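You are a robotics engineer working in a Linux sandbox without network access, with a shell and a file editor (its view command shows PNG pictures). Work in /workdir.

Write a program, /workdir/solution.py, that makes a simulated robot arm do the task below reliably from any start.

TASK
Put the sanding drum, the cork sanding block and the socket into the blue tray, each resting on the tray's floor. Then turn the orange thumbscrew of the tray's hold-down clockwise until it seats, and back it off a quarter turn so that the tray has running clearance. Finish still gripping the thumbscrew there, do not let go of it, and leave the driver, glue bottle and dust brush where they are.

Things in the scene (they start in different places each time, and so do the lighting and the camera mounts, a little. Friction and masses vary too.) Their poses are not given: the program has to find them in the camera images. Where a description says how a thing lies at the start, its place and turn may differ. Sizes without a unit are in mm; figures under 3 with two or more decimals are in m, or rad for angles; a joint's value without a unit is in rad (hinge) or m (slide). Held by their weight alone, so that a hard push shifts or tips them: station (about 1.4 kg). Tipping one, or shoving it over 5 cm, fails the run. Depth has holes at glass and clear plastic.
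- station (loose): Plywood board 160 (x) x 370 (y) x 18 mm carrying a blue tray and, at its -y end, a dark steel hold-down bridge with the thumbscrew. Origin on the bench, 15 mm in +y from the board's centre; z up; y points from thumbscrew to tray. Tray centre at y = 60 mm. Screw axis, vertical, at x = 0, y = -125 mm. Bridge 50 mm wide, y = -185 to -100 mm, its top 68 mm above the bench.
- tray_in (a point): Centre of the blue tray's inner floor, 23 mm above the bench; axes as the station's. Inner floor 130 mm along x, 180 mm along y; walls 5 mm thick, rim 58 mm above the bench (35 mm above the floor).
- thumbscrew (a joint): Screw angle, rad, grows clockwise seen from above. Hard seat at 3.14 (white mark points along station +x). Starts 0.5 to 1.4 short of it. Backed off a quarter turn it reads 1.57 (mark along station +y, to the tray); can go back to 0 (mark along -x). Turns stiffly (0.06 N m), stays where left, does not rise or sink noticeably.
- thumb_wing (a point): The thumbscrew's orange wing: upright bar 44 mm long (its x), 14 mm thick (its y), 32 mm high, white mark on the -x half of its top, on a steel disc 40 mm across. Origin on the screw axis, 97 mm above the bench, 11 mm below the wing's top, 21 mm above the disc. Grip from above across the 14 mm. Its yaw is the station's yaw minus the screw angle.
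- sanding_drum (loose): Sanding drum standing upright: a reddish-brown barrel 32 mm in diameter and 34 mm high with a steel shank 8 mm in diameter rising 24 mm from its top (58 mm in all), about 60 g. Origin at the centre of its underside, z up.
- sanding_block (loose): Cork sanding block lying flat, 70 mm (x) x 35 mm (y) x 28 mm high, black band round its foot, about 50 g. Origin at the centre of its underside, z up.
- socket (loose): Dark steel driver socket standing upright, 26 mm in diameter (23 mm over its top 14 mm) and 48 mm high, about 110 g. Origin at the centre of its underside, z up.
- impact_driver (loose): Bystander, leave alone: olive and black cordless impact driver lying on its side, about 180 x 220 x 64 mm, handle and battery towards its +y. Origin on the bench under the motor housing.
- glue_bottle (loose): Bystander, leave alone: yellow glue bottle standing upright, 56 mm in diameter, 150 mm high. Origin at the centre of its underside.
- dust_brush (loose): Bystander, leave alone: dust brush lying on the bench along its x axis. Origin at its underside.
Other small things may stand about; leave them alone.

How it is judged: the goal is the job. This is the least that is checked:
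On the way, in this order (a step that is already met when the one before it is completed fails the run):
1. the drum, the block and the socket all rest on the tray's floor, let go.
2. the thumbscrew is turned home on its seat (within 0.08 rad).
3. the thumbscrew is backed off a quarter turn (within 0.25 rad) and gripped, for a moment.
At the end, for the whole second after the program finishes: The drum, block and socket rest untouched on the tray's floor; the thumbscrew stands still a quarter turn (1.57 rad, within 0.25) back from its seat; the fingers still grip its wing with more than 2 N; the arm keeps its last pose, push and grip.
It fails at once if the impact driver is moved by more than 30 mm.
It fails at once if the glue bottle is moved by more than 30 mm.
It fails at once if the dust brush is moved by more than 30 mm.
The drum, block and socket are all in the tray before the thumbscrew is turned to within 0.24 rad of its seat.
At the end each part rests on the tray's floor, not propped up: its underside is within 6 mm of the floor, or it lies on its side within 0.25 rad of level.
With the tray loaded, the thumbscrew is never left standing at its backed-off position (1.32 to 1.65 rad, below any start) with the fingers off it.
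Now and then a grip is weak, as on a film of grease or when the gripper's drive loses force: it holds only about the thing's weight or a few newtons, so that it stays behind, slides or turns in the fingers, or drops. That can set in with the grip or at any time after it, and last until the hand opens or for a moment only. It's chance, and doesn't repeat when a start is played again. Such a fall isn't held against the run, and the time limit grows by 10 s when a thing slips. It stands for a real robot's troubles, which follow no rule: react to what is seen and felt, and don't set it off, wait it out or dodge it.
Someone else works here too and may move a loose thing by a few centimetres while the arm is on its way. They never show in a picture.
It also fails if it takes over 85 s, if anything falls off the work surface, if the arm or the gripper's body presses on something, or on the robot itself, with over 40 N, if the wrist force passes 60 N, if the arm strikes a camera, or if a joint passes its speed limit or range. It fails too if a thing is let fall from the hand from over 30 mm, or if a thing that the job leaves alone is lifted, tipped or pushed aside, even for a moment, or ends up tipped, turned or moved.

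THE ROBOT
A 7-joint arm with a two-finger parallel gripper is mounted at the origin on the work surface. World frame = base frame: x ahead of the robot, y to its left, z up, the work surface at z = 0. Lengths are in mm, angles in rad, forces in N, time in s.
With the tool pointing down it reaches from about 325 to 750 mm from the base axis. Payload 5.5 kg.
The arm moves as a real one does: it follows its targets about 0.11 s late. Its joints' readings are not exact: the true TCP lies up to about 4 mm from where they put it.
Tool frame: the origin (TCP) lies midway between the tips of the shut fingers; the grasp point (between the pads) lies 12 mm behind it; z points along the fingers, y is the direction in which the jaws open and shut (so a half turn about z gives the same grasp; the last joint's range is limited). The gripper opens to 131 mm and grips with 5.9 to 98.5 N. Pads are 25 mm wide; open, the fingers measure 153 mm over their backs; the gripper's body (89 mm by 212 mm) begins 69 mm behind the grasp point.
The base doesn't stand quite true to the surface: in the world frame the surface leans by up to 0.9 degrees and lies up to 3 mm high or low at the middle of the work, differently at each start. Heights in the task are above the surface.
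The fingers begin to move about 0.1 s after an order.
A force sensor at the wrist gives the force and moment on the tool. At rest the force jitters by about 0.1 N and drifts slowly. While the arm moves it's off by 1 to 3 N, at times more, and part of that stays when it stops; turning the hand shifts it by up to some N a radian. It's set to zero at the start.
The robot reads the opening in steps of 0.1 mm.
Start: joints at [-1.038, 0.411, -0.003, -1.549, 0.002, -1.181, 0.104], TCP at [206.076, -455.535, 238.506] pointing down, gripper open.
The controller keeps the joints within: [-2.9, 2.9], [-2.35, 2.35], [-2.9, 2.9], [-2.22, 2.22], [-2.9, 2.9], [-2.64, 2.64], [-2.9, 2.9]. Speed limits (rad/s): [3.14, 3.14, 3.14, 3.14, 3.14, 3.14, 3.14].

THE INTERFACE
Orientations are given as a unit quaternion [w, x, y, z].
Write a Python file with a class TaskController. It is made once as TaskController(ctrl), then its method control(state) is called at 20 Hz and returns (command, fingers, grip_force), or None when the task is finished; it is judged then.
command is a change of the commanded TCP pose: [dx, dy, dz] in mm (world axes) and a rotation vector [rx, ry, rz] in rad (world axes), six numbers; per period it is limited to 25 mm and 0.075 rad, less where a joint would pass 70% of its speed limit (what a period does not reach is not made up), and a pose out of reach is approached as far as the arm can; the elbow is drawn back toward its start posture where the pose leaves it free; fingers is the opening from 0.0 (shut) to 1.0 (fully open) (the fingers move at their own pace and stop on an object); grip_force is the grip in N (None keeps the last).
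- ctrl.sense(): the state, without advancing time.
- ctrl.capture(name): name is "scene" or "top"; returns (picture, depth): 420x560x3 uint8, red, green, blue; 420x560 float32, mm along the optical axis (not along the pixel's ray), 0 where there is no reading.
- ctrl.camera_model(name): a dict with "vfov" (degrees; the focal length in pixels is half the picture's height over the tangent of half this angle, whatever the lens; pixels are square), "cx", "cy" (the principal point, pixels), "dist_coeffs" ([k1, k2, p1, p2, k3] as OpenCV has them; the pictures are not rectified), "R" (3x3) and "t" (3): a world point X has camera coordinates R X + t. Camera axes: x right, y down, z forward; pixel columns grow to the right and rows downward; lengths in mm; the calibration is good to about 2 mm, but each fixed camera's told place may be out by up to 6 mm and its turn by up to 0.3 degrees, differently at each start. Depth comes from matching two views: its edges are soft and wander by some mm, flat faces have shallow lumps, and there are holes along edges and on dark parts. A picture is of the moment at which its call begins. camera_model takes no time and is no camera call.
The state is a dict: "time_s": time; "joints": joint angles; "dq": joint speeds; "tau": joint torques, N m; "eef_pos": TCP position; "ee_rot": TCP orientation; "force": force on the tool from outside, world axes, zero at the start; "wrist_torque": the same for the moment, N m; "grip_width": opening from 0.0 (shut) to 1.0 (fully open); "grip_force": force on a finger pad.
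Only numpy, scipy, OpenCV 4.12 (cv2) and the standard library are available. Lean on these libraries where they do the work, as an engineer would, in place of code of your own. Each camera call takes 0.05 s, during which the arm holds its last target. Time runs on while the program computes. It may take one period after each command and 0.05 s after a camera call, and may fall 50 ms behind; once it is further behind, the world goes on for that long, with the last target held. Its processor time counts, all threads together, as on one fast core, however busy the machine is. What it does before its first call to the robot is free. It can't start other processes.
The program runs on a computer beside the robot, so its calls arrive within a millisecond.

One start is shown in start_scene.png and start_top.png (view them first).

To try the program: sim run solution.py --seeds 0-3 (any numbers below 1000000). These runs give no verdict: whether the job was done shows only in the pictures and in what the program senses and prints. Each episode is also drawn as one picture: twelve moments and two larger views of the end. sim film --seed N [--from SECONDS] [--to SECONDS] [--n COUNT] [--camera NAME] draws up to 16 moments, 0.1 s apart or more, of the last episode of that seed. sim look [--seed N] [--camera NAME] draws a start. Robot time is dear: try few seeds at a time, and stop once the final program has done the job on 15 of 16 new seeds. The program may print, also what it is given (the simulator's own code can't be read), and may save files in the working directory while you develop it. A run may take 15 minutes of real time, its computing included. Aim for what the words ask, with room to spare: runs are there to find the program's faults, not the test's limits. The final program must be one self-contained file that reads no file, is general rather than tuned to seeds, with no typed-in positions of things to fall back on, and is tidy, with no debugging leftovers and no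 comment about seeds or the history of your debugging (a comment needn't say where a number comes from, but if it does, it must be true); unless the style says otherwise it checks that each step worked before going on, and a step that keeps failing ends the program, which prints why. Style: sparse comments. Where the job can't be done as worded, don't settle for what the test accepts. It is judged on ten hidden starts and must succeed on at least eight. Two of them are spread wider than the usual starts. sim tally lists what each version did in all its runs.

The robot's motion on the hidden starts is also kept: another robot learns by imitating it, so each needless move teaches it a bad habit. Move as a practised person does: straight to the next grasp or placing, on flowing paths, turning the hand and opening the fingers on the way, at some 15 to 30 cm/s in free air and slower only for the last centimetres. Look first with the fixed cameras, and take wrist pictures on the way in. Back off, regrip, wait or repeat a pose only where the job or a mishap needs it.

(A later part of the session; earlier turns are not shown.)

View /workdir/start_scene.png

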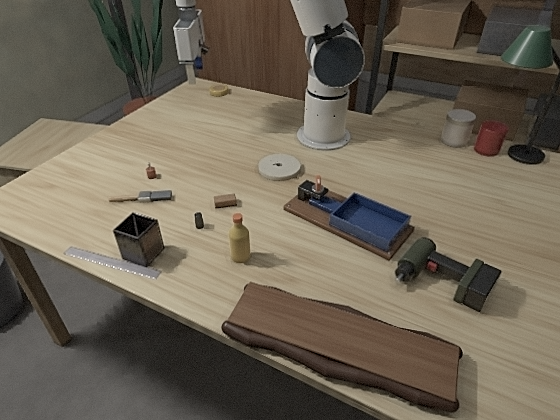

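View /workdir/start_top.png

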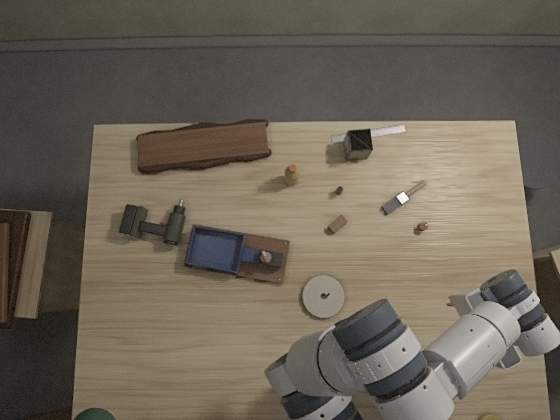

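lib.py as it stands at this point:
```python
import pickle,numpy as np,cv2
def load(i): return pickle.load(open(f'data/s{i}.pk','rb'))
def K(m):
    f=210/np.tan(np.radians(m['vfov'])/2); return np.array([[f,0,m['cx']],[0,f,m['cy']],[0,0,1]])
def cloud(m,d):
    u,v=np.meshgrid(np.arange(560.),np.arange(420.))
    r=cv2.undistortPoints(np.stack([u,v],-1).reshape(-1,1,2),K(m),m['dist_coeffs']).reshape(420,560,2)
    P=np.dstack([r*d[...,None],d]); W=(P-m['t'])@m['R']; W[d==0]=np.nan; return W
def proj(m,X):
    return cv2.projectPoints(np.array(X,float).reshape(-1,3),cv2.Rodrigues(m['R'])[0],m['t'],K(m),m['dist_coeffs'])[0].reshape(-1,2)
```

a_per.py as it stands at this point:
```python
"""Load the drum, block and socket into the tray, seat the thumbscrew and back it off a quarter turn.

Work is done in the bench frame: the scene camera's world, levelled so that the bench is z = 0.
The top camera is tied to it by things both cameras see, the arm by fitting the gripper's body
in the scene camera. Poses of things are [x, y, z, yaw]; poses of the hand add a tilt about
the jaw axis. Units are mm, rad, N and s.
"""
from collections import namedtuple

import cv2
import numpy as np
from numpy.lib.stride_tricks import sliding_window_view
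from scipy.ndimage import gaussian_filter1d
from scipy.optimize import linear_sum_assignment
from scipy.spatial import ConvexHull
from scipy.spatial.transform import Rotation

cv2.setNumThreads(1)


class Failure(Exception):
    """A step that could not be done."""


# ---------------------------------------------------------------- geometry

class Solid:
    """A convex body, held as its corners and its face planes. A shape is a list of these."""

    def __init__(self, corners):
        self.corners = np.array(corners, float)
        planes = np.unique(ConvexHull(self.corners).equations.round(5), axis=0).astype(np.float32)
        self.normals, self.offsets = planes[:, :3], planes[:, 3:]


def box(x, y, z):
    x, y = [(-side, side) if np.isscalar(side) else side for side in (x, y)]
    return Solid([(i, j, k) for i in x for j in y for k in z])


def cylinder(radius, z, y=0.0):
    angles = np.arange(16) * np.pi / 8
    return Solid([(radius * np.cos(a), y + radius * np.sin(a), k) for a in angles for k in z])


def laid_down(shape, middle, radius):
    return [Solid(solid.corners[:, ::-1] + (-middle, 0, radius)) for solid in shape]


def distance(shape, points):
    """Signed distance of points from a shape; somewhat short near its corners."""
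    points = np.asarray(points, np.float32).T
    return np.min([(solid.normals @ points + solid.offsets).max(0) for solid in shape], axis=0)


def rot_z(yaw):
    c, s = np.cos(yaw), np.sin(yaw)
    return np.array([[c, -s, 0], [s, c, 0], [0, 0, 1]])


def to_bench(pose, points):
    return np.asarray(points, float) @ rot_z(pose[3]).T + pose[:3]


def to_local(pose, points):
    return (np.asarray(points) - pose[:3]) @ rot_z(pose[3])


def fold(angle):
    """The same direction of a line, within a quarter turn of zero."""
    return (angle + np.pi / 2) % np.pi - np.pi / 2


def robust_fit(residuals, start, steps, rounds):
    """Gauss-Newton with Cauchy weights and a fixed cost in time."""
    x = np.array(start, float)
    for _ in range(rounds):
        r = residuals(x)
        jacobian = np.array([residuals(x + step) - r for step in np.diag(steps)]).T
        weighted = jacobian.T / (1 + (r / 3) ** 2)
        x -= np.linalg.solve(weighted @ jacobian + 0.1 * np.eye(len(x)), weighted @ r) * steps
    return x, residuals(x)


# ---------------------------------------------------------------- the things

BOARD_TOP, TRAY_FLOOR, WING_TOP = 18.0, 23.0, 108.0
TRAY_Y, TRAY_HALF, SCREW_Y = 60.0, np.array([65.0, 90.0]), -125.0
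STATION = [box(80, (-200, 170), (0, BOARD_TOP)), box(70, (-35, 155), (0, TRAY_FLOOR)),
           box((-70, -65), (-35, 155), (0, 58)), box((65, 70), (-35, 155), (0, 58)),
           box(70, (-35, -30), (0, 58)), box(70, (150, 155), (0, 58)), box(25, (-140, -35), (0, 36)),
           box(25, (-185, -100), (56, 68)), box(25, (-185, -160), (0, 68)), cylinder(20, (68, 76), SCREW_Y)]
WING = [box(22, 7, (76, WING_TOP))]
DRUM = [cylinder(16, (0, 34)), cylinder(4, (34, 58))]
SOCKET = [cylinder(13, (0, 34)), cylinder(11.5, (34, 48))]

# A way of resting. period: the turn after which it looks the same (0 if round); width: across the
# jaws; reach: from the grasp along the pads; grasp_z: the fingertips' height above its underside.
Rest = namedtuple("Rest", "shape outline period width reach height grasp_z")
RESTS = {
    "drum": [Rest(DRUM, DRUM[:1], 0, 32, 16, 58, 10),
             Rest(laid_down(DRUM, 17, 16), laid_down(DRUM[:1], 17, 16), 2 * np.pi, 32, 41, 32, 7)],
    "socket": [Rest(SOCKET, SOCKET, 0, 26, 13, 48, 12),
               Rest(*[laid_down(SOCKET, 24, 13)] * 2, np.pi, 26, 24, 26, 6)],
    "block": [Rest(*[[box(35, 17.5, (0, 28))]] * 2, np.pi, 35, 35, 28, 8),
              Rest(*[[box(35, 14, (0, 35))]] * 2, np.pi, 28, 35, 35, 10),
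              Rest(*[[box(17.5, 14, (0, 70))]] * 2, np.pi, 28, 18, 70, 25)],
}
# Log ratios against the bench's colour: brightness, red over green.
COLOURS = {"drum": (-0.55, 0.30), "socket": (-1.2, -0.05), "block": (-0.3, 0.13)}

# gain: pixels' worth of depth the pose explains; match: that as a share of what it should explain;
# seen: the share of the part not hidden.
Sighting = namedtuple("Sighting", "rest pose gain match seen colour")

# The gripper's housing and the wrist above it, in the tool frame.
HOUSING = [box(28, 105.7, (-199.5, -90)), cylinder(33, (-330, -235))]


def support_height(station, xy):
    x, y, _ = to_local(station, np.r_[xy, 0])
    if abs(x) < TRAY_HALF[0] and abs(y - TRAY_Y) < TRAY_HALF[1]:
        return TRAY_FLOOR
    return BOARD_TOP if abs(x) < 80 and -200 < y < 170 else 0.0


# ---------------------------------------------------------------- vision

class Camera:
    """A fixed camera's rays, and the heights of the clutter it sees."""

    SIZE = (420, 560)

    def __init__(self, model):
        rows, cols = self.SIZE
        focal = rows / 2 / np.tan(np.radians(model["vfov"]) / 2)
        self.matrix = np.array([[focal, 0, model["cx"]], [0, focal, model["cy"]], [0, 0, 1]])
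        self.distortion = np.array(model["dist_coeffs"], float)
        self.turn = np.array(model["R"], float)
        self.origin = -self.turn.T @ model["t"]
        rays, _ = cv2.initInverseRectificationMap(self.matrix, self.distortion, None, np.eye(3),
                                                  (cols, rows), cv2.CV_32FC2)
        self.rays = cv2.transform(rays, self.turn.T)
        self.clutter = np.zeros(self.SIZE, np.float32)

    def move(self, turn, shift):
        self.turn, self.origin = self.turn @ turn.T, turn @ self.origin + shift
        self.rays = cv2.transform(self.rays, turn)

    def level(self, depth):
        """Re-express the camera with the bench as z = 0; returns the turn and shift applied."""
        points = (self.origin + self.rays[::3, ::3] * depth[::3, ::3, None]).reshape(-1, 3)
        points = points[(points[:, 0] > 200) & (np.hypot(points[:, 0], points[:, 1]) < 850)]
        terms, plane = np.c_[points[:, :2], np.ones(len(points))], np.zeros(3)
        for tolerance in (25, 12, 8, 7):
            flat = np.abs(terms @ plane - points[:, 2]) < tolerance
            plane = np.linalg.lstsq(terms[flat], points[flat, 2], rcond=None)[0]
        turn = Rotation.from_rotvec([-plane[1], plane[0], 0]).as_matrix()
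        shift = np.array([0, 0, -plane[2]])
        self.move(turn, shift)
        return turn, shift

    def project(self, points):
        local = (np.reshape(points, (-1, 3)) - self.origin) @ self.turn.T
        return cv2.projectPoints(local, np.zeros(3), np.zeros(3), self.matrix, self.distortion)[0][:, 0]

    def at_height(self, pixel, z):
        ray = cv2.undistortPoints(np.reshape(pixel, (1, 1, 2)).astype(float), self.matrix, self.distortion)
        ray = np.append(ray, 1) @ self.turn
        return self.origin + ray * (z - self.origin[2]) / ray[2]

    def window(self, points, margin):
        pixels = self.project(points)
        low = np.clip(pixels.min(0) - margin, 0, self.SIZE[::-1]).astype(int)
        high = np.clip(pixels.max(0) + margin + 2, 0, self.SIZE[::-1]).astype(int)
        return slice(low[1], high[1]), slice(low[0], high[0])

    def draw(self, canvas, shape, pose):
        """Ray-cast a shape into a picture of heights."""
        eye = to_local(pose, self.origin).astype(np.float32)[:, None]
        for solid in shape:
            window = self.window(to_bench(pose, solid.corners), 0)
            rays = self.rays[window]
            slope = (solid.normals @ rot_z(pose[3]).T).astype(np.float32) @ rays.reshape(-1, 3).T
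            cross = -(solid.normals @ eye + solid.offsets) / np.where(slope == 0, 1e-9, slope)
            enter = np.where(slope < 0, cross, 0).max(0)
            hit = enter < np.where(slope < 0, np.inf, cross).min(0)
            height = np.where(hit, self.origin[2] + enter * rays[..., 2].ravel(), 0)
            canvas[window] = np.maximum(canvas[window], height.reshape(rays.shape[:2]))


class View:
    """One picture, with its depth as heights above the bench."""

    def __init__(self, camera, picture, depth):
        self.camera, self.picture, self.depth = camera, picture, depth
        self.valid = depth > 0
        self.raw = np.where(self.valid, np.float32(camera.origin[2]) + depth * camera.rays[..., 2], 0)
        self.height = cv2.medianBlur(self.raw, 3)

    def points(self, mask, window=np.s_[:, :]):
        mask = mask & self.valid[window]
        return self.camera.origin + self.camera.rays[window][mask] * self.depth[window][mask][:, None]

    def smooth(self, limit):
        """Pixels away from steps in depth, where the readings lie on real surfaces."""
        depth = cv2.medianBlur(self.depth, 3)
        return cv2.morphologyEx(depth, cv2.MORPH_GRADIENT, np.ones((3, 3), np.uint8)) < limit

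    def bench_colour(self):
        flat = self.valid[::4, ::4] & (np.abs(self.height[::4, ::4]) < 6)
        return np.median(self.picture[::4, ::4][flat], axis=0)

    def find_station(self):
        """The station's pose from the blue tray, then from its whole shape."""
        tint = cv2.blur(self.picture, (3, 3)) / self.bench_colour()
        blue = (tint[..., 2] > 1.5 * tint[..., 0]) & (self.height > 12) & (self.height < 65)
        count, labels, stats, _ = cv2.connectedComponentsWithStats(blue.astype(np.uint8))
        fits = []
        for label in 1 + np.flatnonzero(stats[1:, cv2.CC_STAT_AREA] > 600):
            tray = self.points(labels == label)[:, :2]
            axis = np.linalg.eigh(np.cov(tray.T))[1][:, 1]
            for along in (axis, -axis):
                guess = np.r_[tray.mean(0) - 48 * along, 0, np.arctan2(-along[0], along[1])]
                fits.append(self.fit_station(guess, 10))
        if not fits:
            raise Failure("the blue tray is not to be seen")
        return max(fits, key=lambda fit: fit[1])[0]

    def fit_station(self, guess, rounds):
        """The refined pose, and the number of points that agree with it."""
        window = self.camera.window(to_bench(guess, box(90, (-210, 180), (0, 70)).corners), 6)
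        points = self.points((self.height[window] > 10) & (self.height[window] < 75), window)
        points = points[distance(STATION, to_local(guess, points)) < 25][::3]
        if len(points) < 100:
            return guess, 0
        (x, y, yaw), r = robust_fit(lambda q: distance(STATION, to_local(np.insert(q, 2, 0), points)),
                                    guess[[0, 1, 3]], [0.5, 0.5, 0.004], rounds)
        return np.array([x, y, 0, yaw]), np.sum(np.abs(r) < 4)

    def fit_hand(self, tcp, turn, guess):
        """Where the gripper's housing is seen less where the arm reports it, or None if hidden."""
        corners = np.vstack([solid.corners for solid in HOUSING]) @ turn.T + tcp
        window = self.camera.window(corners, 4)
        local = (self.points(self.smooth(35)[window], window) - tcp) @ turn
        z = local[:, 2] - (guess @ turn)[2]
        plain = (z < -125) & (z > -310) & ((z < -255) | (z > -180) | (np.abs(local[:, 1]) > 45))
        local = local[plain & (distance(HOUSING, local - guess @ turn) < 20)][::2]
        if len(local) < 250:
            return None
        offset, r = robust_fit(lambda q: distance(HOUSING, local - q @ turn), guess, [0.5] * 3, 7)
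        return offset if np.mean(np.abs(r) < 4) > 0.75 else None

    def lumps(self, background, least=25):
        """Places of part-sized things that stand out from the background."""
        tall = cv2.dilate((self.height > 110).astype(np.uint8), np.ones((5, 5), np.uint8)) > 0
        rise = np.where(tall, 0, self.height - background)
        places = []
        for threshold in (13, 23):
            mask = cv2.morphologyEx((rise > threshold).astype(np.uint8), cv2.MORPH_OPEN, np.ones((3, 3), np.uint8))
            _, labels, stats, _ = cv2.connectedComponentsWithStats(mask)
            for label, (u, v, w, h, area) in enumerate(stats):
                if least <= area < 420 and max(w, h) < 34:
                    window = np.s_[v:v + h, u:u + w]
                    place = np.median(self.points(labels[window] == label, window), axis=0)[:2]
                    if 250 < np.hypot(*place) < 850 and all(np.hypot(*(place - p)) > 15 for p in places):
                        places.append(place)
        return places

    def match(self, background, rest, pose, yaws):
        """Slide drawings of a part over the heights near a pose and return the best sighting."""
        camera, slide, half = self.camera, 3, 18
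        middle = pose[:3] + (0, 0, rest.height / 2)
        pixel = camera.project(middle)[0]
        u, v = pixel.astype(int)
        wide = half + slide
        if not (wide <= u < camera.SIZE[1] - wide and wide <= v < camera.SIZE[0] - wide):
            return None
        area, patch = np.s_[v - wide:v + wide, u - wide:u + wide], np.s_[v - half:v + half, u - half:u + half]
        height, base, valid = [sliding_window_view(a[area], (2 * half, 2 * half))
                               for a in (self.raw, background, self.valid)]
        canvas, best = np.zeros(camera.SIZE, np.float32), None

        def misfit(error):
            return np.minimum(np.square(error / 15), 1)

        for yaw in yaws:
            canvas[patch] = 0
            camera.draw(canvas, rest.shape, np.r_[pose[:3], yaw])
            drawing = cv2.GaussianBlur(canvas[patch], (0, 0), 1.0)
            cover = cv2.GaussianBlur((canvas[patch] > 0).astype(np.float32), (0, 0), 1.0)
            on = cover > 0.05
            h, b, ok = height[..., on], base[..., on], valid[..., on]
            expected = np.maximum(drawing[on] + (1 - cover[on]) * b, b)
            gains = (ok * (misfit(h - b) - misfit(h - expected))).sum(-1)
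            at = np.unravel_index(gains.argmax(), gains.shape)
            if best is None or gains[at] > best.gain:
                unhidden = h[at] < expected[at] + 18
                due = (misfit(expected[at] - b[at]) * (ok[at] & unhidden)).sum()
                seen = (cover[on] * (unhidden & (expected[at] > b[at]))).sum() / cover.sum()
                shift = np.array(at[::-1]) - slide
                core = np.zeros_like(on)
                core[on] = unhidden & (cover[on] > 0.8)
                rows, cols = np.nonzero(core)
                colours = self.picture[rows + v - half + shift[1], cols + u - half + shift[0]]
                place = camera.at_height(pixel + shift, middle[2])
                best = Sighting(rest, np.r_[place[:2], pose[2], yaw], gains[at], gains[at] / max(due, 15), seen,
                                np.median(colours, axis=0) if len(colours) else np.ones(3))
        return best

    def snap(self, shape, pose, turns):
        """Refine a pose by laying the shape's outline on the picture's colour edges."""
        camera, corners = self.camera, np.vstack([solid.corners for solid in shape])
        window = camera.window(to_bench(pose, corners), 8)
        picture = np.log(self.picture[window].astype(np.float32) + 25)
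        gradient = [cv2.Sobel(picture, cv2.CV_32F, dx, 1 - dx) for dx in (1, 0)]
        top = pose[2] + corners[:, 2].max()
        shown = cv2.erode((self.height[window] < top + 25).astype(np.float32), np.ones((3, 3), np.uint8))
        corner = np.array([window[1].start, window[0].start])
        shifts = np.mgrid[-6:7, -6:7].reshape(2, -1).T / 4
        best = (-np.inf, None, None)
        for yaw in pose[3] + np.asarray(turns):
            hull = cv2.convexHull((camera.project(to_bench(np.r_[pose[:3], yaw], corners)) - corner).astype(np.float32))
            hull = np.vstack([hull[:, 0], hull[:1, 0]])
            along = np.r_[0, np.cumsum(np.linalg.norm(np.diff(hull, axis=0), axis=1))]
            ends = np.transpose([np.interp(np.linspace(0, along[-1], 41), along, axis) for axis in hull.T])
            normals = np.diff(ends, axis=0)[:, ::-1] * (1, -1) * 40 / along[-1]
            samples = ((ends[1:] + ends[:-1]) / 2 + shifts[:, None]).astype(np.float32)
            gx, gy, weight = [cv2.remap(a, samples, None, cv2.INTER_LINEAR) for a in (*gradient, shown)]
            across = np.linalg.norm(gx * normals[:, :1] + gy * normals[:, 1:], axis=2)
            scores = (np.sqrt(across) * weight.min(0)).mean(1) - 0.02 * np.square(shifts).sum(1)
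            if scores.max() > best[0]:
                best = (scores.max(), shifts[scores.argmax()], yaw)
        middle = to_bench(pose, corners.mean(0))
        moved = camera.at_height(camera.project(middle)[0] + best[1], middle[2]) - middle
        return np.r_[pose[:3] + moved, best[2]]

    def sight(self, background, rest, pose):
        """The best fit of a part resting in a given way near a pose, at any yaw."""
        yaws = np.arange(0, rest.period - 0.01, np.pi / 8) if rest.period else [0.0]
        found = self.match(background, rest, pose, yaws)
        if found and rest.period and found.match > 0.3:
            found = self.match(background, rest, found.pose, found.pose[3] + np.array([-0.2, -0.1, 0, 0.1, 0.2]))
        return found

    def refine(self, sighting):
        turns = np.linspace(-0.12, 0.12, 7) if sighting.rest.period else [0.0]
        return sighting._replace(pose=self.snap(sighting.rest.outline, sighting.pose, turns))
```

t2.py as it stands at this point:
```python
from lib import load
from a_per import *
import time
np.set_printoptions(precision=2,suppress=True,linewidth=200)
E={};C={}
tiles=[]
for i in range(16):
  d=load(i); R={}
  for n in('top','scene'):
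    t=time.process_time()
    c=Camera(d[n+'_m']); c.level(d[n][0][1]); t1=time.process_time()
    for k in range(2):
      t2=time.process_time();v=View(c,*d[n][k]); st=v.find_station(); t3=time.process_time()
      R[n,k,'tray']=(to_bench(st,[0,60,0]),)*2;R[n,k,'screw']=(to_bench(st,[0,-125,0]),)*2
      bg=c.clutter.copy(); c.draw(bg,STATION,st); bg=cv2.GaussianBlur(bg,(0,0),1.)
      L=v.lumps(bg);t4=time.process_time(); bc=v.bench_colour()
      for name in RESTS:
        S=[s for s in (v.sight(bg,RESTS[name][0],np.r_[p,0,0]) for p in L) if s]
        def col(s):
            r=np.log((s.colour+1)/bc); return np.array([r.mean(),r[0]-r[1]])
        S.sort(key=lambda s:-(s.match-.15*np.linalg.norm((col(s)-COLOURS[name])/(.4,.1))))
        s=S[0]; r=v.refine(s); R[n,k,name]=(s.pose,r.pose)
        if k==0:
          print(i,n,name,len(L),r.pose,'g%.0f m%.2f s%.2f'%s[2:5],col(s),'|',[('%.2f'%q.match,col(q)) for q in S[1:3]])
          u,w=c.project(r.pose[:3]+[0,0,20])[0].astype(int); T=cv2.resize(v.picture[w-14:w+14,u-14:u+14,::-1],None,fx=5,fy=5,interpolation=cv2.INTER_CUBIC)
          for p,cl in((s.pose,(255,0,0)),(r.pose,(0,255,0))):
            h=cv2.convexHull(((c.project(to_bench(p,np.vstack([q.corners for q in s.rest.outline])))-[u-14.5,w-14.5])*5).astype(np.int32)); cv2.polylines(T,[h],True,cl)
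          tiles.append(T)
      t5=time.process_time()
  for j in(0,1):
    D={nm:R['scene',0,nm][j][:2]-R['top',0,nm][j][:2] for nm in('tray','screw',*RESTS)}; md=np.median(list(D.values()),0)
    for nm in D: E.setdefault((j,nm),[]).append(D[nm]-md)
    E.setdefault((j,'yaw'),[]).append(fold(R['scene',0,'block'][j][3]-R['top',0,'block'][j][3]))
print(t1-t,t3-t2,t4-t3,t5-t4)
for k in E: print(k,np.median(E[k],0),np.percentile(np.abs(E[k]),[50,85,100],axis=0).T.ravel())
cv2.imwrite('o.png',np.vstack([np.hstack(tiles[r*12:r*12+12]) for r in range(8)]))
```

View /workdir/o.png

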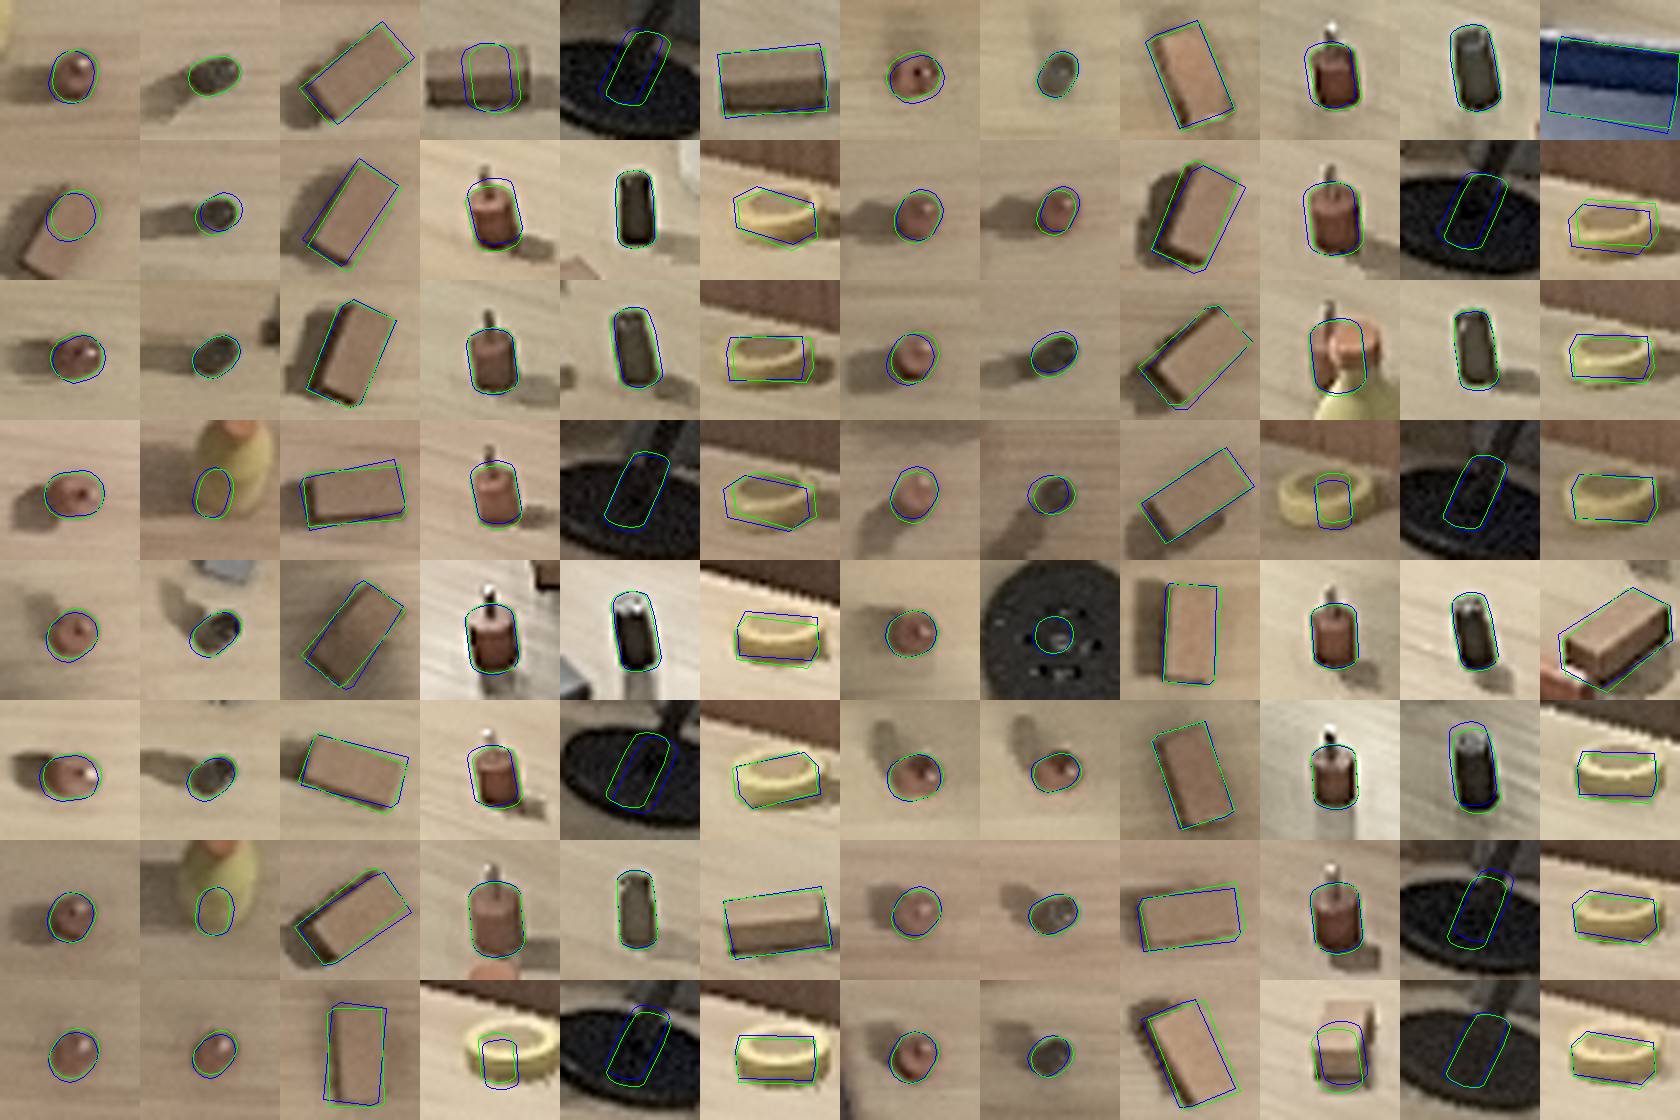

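```bash
cd /workdir; python3 - <<'E'
s=open('a_per.py').read()
a=s.index('    def match(self'); b=s.index('    def snap(')
s=s[:a]+'''    def match(self, background, rest, pose, yaws):
        """Slide drawings of a part over the heights near a pose and return the best sighting."""
        camera, slide, half = self.camera, 3, 20
        middle = pose[:3] + (0, 0, rest.height / 2)
        pixel = camera.project(middle)[0]
        u, v = pixel.astype(int)
        wide = half + slide
        if not (wide <= u < camera.SIZE[1] - wide and wide <= v < camera.SIZE[0] - wide):
            return Sighting(rest, pose, 0.0, 0.0, 0.0, np.ones(3))
        area, patch = np.s_[v - wide:v + wide, u - wide:u + wide], np.s_[v - half:v + half, u - half:u + half]
        height, base, valid = [sliding_window_view(a[area], (2 * half, 2 * half))
                               for a in (self.height, background, self.valid)]
        canvas, trials = np.zeros(camera.SIZE, np.float32), []
        for yaw in yaws:
            canvas[patch] = 0
            camera.draw(canvas, rest.shape, np.r_[pose[:3], yaw])
            drawing, cover = soften(canvas[patch]), soften(np.sign(canvas[patch]))
            on = cover > 0.05
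            h, b = height[..., on], base[..., on]
            expected = np.maximum(drawing[on] + (1 - cover[on]) * b, b)
            gains = (valid[..., on] * (misfit(h - b) - misfit(h - expected))).sum(-1)
            trials.append((gains.max(), np.unravel_index(gains.argmax(), gains.shape), yaw, drawing, cover))
        gain, at, yaw, drawing, cover = max(trials, key=lambda trial: trial[0])

        h, b, shift = height[at], base[at], np.array(at[::-1]) - slide
        expected = np.maximum(drawing + (1 - cover) * b, b)
        in_front = cv2.dilate((h > pose[2] + rest.height + 18).astype(np.uint8), np.ones((3, 3), np.uint8)) > 0
        shown = ~in_front & (expected > b)
        judged = (cv2.dilate(cover, np.ones((5, 5), np.uint8)) > 0.2) & ~in_front & valid[at]
        match = 1 - misfit(h - expected)[judged].sum() / max(misfit(expected - b)[judged].sum(), 1)
        rows, cols = np.nonzero(shown & (cover > 0.7))
        colours = self.picture[rows + v - half + shift[1], cols + u - half + shift[0]]
        place = camera.at_height(pixel + shift, middle[2])
        return Sighting(rest, np.r_[place[:2], pose[2], yaw], gain, match, cover[shown].sum() / cover.sum(),
                        np.median(colours, axis=0) if len(colours) else np.ones(3))

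'''+s[b:]
s=s.replace('''class Camera:''','''def soften(heights):
    """Blur drawn heights as the depth cameras do."""
    return cv2.GaussianBlur(heights, (0, 0), SIG)


def misfit(error):
    return np.minimum(np.square(error / 15), 1)


class Camera:''').replace("if found and rest.period and found.match > 0.3","if rest.period and found.match > 0")
s=s.replace("if 250 < np.hypot(*place) < 850 and all","if in_reach(place) and all").replace('''def support_height''','''def in_reach(xy):
    return xy[0] > 100 and 270 < np.hypot(xy[0], xy[1]) < 830


def support_height''')
open('a_per.py','w').write(s)
E
cat > t2.py <<'E'
from lib import load
import a_per,sys
from a_per import *
a_per.SIG=float(sys.argv[1])
import time
np.set_printoptions(precision=2,suppress=True,linewidth=200)
E={};tiles=[]
for i in range(16):
    d=load(i); V={};B={};ST={}
    for n in('top','scene'):
      c=Camera(d[n+'_m']); c.level(d[n][0][1]); V[n]=v=View(c,*d[n][0])
      ST[n]=st=v.find_station() if n=='top' else v.fit_station(ST['top'],10)[0]
    for n in V:
      bg=V[n].camera.clutter.copy(); V[n].camera.draw(bg,STATION,ST[n]);B[n]=soften(bg)
    off={'top':np.zeros(2),'scene':(ST['scene']-ST['top'])[:2]}
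    L=V['top'].lumps(B['top']); L+=[p-off['scene'] for p in V['scene'].lumps(B['scene']) if all(np.hypot(*(p-off['scene']-q))>15 for q in L)]
    D={'tray':to_bench(ST['scene'],[0,60,0])-to_bench(ST['top'],[0,60,0]),'screw':to_bench(ST['scene'],[0,-125,0])-to_bench(ST['top'],[0,-125,0])}
    for name in RESTS:
        S=[[V[n].sight(B[n],RESTS[name][0],np.r_[p+off[n],0,0]) for n in V] for p in L]
        bc=[V[n].bench_colour() for n in V]
        def col(ss):
            r=np.log((np.array([s.colour for s in ss])+1)/bc); return np.c_[r.mean(1),r[:,0]-r[:,1]]
        def sc(ss):
            w=np.array([s.seen for s in ss])**2; return (w@[max(s.match,-1)-.12*np.linalg.norm((c-COLOURS[name])/(.4,.1)) for s,c in zip(ss,col(ss))])/max(w.sum(),1)
        S.sort(key=lambda s:-sc(s)); ss=S[0]
        if len(sys.argv)>2: print(i,name,len(L),ss[0].pose,['g%.0f m%.2f s%.2f'%s[2:5] for s in ss],col(ss).ravel(),'%.2f %.2f'%(sc(ss),sc(S[1])))
        rr=[V[n].refine(s) for n,s in zip(V,ss)]
        if ss[1].seen>.8:
          D[name]=(rr[1].pose-rr[0].pose)[:3]; D[name+'raw']=(ss[1].pose-ss[0].pose)[:3]
          E.setdefault('m'+name,[]).append([s.match for s in ss]);E.setdefault('c'+name,[]).append(col(ss).mean(0))
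          if name=='block':E.setdefault('yaw',[]).append([fold(rr[1].pose[3]-rr[0].pose[3]),fold(ss[1].pose[3]-ss[0].pose[3])])
        for n,s,r in zip(V,ss,rr):
          c=V[n].camera;v=V[n]
          u,w=c.project(r.pose[:3]+[0,0,20])[0].astype(int); T=cv2.resize(v.picture[w-14:w+14,u-14:u+14,::-1],None,fx=5,fy=5,interpolation=cv2.INTER_CUBIC)
          for p,cl in((s.pose,(255,0,0)),(r.pose,(0,255,0))):
            h=cv2.convexHull(((c.project(to_bench(p,np.vstack([q.corners for q in s.rest.outline])))-[u-14.5,w-14.5])*5).astype(np.int32)); cv2.polylines(T,[h],True,cl)
          tiles.append(T)
    md=np.median([D[k] for k in D if 'raw' not in k],0)
    for nm in D: E.setdefault(nm,[]).append((D[nm]-md)[:2])
for k in E:
  if k[0]=='m' or len(sys.argv)>2: print(k,np.median(E[k],0),np.percentile(np.abs(E[k]),[0,50,85,100],axis=0).T.ravel())
cv2.imwrite('o.png',np.vstack([np.hstack(tiles[r*12:r*12+12]) for r in range(8)]))
E
export OMP_NUM_THREADS=1 OPENBLAS_NUM_THREADS=1; for s in 0.8 1.1 1.7; do python3 t2.py $s; done; python3 t2.py 1.4 v
```

View /workdir/o.png

```text
mdrum [0.78 0.82] [0.54 0.78 0.83 0.85 0.71 0.82 0.87 0.88]
msocket [0.63 0.78] [0.49 0.63 0.74 0.8  0.49 0.78 0.84 0.87]
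mblock [0.85 0.89] [0.79 0.85 0.89 0.91 0.84 0.89 0.92 0.94]
mdrum [0.85 0.86] [0.57 0.85 0.89 0.92 0.77 0.86 0.89 0.92]
msocket [0.76 0.84] [0.53 0.76 0.86 0.89 0.5  0.84 0.89 0.9 ]
mblock [0.88 0.92] [0.83 0.88 0.92 0.94 0.86 0.92 0.94 0.96]
mdrum [0.88 0.85] [0.65 0.88 0.89 0.91 0.74 0.85 0.88 0.9 ]
msocket [0.78 0.81] [0.51 0.78 0.84 0.88 0.53 0.81 0.88 0.9 ]
mblock [0.89 0.91] [0.84 0.89 0.92 0.94 0.88 0.91 0.94 0.96]
0 drum 6 [705.47 -34.81   0.     0.  ] ['g86 m0.89 s1.00', 'g104 m0.81 s0.89'] [-0.55  0.19 -0.59  0.2 ] 0.73 0.25
0 socket 6 [ 455.57 -335.62    0.      0.  ] ['g49 m0.83 s1.00', 'g44 m0.69 s1.00'] [-0.78  0.   -0.74  0.03] 0.60 0.35
0 block 6 [ 491.24 -186.61    0.      2.26] ['g209 m0.87 s1.00', 'g209 m0.95 s1.00'] [-0.16  0.07 -0.16  0.06] 0.82 0.39
1 drum 9 [ 428.63 -257.12    0.      0.  ] ['g75 m0.89 s1.00', 'g75 m0.89 s1.00'] [-0.47  0.21 -0.86  0.35] 0.77 0.36
1 socket 9 [ 648.16 -117.45    0.      0.  ] ['g59 m0.90 s1.00', 'g112 m0.89 s1.00'] [-0.64 -0.01 -0.93 -0.02] 0.76 0.39
1 block 9 [ 554.05 -311.67    0.      0.29] ['g216 m0.94 s1.00', 'g180 m0.92 s1.00'] [-0.12  0.12 -0.31  0.14] 0.89 0.88
2 drum 7 [ 536.08 -415.49    0.      0.  ] ['g27 m0.62 s1.00', 'g92 m0.83 s1.00'] [-0.18  0.16 -0.65  0.28] 0.61 0.57
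2 socket 7 [ 421.25 -108.66    0.      0.  ] ['g27 m0.72 s1.00', 'g67 m0.84 s1.00'] [-0.9  -0.01 -1.16  0.02] 0.69 0.30
2 block 7 [ 524.97 -112.57    0.      2.55] ['g205 m0.89 s1.00', 'g229 m0.93 s1.00'] [-0.14  0.09 -0.27  0.11] 0.87 0.47
3 drum 10 [630.02 -73.71   0.     0.  ] ['g73 m0.86 s1.00', 'g114 m0.88 s1.00'] [-0.42  0.21 -0.69  0.29] 0.79 0.17
3 socket 10 [ 469.57 -108.35    0.      0.  ] ['g14 m0.53 s1.00', 'g53 m0.80 s1.00'] [-1.09  0.08 -1.23  0.07] 0.51 0.30
3 block 10 [ 493.26 -403.88    0.      2.55] ['g179 m0.88 s1.00', 'g174 m0.93 s1.00'] [-0.04  0.08 -0.58  0.18] 0.80 0.40
4 drum 9 [ 446.99 -235.12    0.      0.  ] ['g82 m0.86 s1.00', 'g115 m0.89 s1.00'] [-0.49  0.18 -0.59  0.2 ] 0.74 0.40
4 socket 9 [ 584.52 -247.59    0.      0.  ] ['g55 m0.84 s1.00', 'g98 m0.91 s1.00'] [-0.9   0.03 -0.8   0.03] 0.73 0.31
4 block 9 [ 541.68 -404.71    0.      2.75] ['g219 m0.89 s1.00', 'g178 m0.90 s1.00'] [-0.12  0.09 -0.37  0.08] 0.83 0.45
5 drum 7 [640.26 -81.39   0.     0.  ] ['g81 m0.82 s1.00', 'g44 m0.80 s0.48'] [-0.32  0.21 -0.45  0.23] 0.70 0.40
5 socket 7 [ 535.47 -211.05    0.      0.  ] ['g64 m0.78 s1.00', 'g87 m0.90 s1.00'] [-0.82  0.01 -0.81  0.01] 0.71 0.25
5 block 7 [ 370.05 -389.79    0.      2.36] ['g210 m0.93 s1.00', 'g140 m0.88 s1.00'] [ 0.01  0.06 -0.42  0.11] 0.82 0.39
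6 drum 9 [ 390.62 -405.79    0.      0.  ] ['g76 m0.87 s1.00', 'g73 m0.85 s1.00'] [-0.25  0.16 -0.44  0.23] 0.73 0.24
6 socket 9 [ 470.1  -254.36    0.      0.  ] ['g32 m0.66 s1.00', 'g73 m0.83 s1.00'] [-0.93  0.   -0.83  0.02] 0.63 0.42
6 block 9 [622.7  -80.16   0.     1.86] ['g189 m0.91 s1.00', 'g265 m0.95 s0.94'] [-0.16  0.05 -0.43  0.1 ] 0.85 0.48
7 drum 9 [694.96 -98.44   0.     0.  ] ['g76 m0.90 s1.00', 'g18 m0.80 s0.10'] [-0.15  0.15 -0.14  0.19] 0.68 0.41
7 socket 9 [416.88 -87.4    0.     0.  ] ['g51 m0.84 s1.00', 'g84 m0.84 s0.94'] [-0.68  0.   -1.11  0.08] 0.67 0.39
7 block 9 [ 540.55 -292.75    0.      2.16] ['g200 m0.92 s1.00', 'g173 m0.88 s1.00'] [-0.02  0.02 -0.2   0.06] 0.78 0.76
8 drum 8 [ 537.96 -220.92    0.      0.  ] ['g68 m0.87 s1.00', 'g73 m0.81 s1.00'] [-0.36  0.2  -0.79  0.3 ] 0.74 0.37
8 socket 8 [ 585.14 -303.24    0.      0.  ] ['g62 m0.91 s1.00', 'g98 m0.88 s1.00'] [-0.74  0.   -1.24  0.06] 0.75 0.38
8 block 8 [ 431.33 -224.56    0.      2.46] ['g205 m0.94 s1.00', 'g160 m0.88 s1.00'] [-0.5   0.08 -0.5   0.11] 0.84 0.34
9 drum 12 [ 406.92 -169.08    0.      0.  ] ['g82 m0.91 s1.00', 'g76 m0.88 s1.00'] [-0.52  0.21 -0.69  0.28] 0.82 0.30
9 socket 12 [ 517.56 -368.45    0.      0.  ] ['g28 m0.64 s1.00', 'g94 m0.87 s1.00'] [-0.85  0.07 -1.19  0.04] 0.61 0.39
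9 block 12 [ 514.27 -109.3     0.     -0.1 ] ['g191 m0.91 s1.00', 'g219 m0.96 s0.91'] [-0.04  0.09 -0.3   0.13] 0.88 0.71
10 drum 6 [ 382.62 -430.19    0.      0.  ] ['g84 m0.76 s1.00', 'g91 m0.89 s1.00'] [-0.22  0.16 -0.65  0.33] 0.71 0.34
10 socket 6 [ 579.71 -275.85    0.      0.  ] ['g67 m0.85 s1.00', 'g70 m0.80 s1.00'] [-0.8   0.02 -0.95  0.02] 0.69 0.27
10 block 6 [ 551.05 -156.29    0.      1.47] ['g204 m0.84 s1.00', 'g231 m0.94 s1.00'] [-0.08  0.06 -0.17  0.09] 0.81 0.50
11 drum 9 [ 406.03 -241.54    0.      0.  ] ['g86 m0.93 s1.00', 'g66 m0.82 s1.00'] [-0.38  0.17 -0.73  0.24] 0.74 0.21
11 socket 9 [ 672.87 -126.23    0.      0.  ] ['g39 m0.80 s1.00', 'g48 m0.52 s1.00'] [-0.8   0.03 -1.33  0.02] 0.53 0.38
11 block 9 [ 568.86 -243.82    0.      0.19] ['g184 m0.89 s1.00', 'g184 m0.92 s1.00'] [-0.31  0.13 -0.17  0.06] 0.85 0.39
12 drum 8 [638.85 -57.87   0.     0.  ] ['g54 m0.80 s1.00', 'g136 m0.92 s0.98'] [-0.43  0.18 -0.5   0.2 ] 0.72 0.29
12 socket 8 [ 440.09 -151.68    0.      0.  ] ['g38 m0.75 s1.00', 'g77 m0.82 s1.00'] [-0.69  0.01 -0.67  0.03] 0.61 0.40
12 block 8 [ 453.69 -414.62    0.      2.16] ['g186 m0.92 s1.00', 'g178 m0.93 s1.00'] [-0.01  0.05 -0.09  0.07] 0.81 0.33
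13 drum 12 [ 552.68 -100.57    0.      0.  ] ['g67 m0.91 s1.00', 'g100 m0.88 s1.00'] [-0.28  0.13 -0.75  0.28] 0.75 0.41
13 socket 12 [ 488.24 -283.31    0.      0.  ] ['g67 m0.90 s1.00', 'g69 m0.89 s1.00'] [-0.59  0.02 -1.19  0.07] 0.72 0.40
13 block 12 [ 683.49 -142.23    0.      1.67] ['g169 m0.87 s1.00', 'g228 m0.91 s1.00'] [-0.07  0.05 -0.52  0.13] 0.80 0.78
14 drum 7 [ 594.15 -155.47    0.      0.  ] ['g69 m0.90 s1.00', 'g87 m0.82 s1.00'] [-0.48  0.18 -0.84  0.37] 0.73 0.26
14 socket 7 [ 395.3  -289.96    0.      0.  ] ['g39 m0.75 s1.00', 'g75 m0.88 s1.00'] [-0.69  0.   -1.48  0.08] 0.64 0.34
14 block 7 [ 470.04 -205.98    0.     -0.1 ] ['g171 m0.88 s1.00', 'g162 m0.88 s1.00'] [-0.2   0.08 -0.68  0.16] 0.78 0.36
15 drum 10 [ 683.51 -100.66    0.      0.  ] ['g48 m0.80 s1.00', 'g74 m0.85 s0.62'] [-0.35  0.19 -0.17  0.13] 0.65 0.36
15 socket 10 [ 505.73 -105.03    0.      0.  ] ['g50 m0.81 s1.00', 'g58 m0.76 s1.00'] [-0.81  0.02 -0.75  0.04] 0.62 0.40
15 block 10 [ 425.65 -409.12    0.      0.39] ['g178 m0.88 s1.00', 'g168 m0.92 s1.00'] [ 0.13  0.08 -0.1   0.07] 0.78 0.42
mdrum [0.87 0.88] [0.62 0.87 0.91 0.93 0.81 0.88 0.89 0.92]
cdrum [-0.56  0.22] [0.35 0.56 0.61 0.66 0.19 0.22 0.26 0.28]
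msocket [0.8  0.84] [0.53 0.8  0.88 0.91 0.52 0.84 0.89 0.91]
csocket [-0.89  0.03] [0.68 0.89 1.05 1.16 0.   0.03 0.04 0.08]
mblock [0.89 0.92] [0.84 0.89 0.93 0.94 0.88 0.92 0.95 0.96]
cblock [-0.21  0.09] [0.01 0.21 0.31 0.5  0.04 0.09 0.12 0.13]
yaw [0.   0.09] [0.   0.02 0.08 0.18 0.   0.1  0.2  0.3 ]
tray [-1.46 -0.29] [0.   1.46 5.16 6.46 0.   0.67 4.01 5.24]
screw [-2.7  -0.28] [0.   2.7  4.39 7.32 0.   0.73 3.66 5.05]
drum [0.   0.47] [0.   0.31 1.15 1.76 0.   1.05 1.8  3.85]
drumraw [ 0.65 -0.24] [0.34 2.08 3.01 5.6  0.24 2.61 4.79 5.64]
socket [1.4  0.33] [0.   1.4  2.4  3.81 0.   0.73 1.71 2.77]
socketraw [0.87 2.02] [0.44 2.21 4.83 6.97 0.16 3.08 3.81 7.46]
block [1.53 0.  ] [ 0.    1.53  3.06  3.92  0.    1.23  2.79 10.25]
blockraw [1.68 0.7 ] [0.19 1.99 7.16 8.98 0.07 1.99 3.63 5.61]
```

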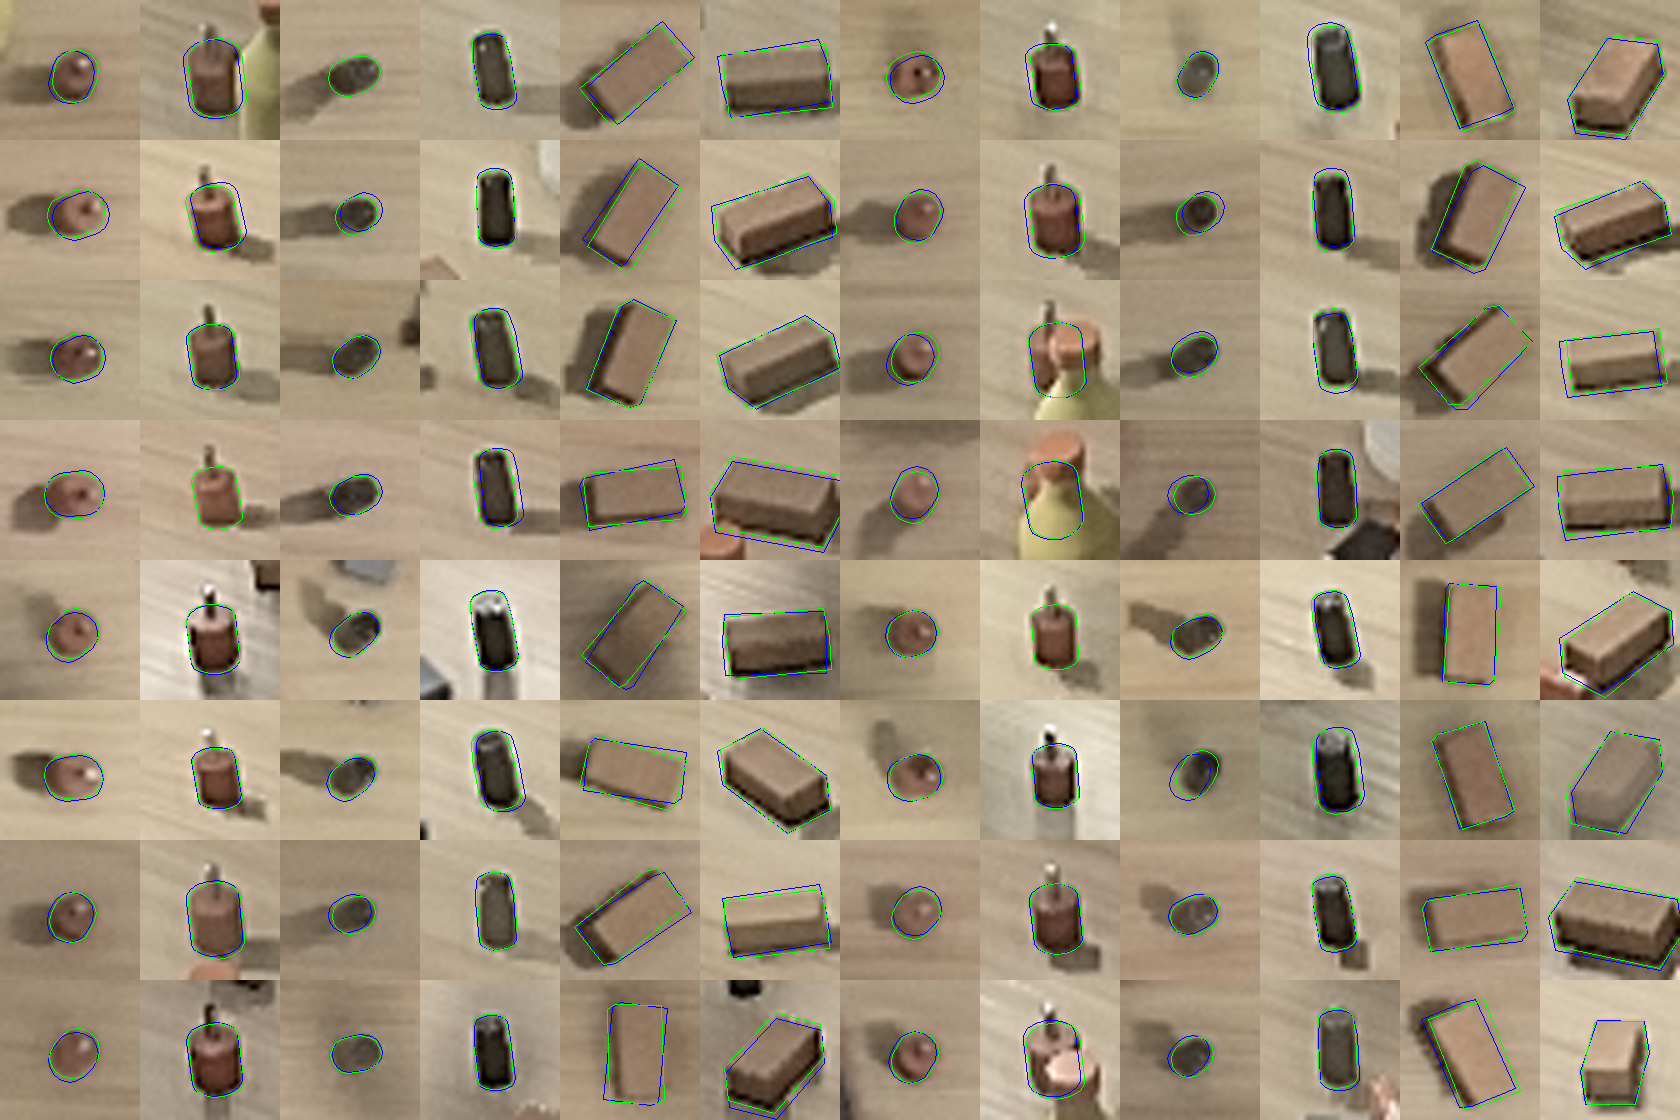

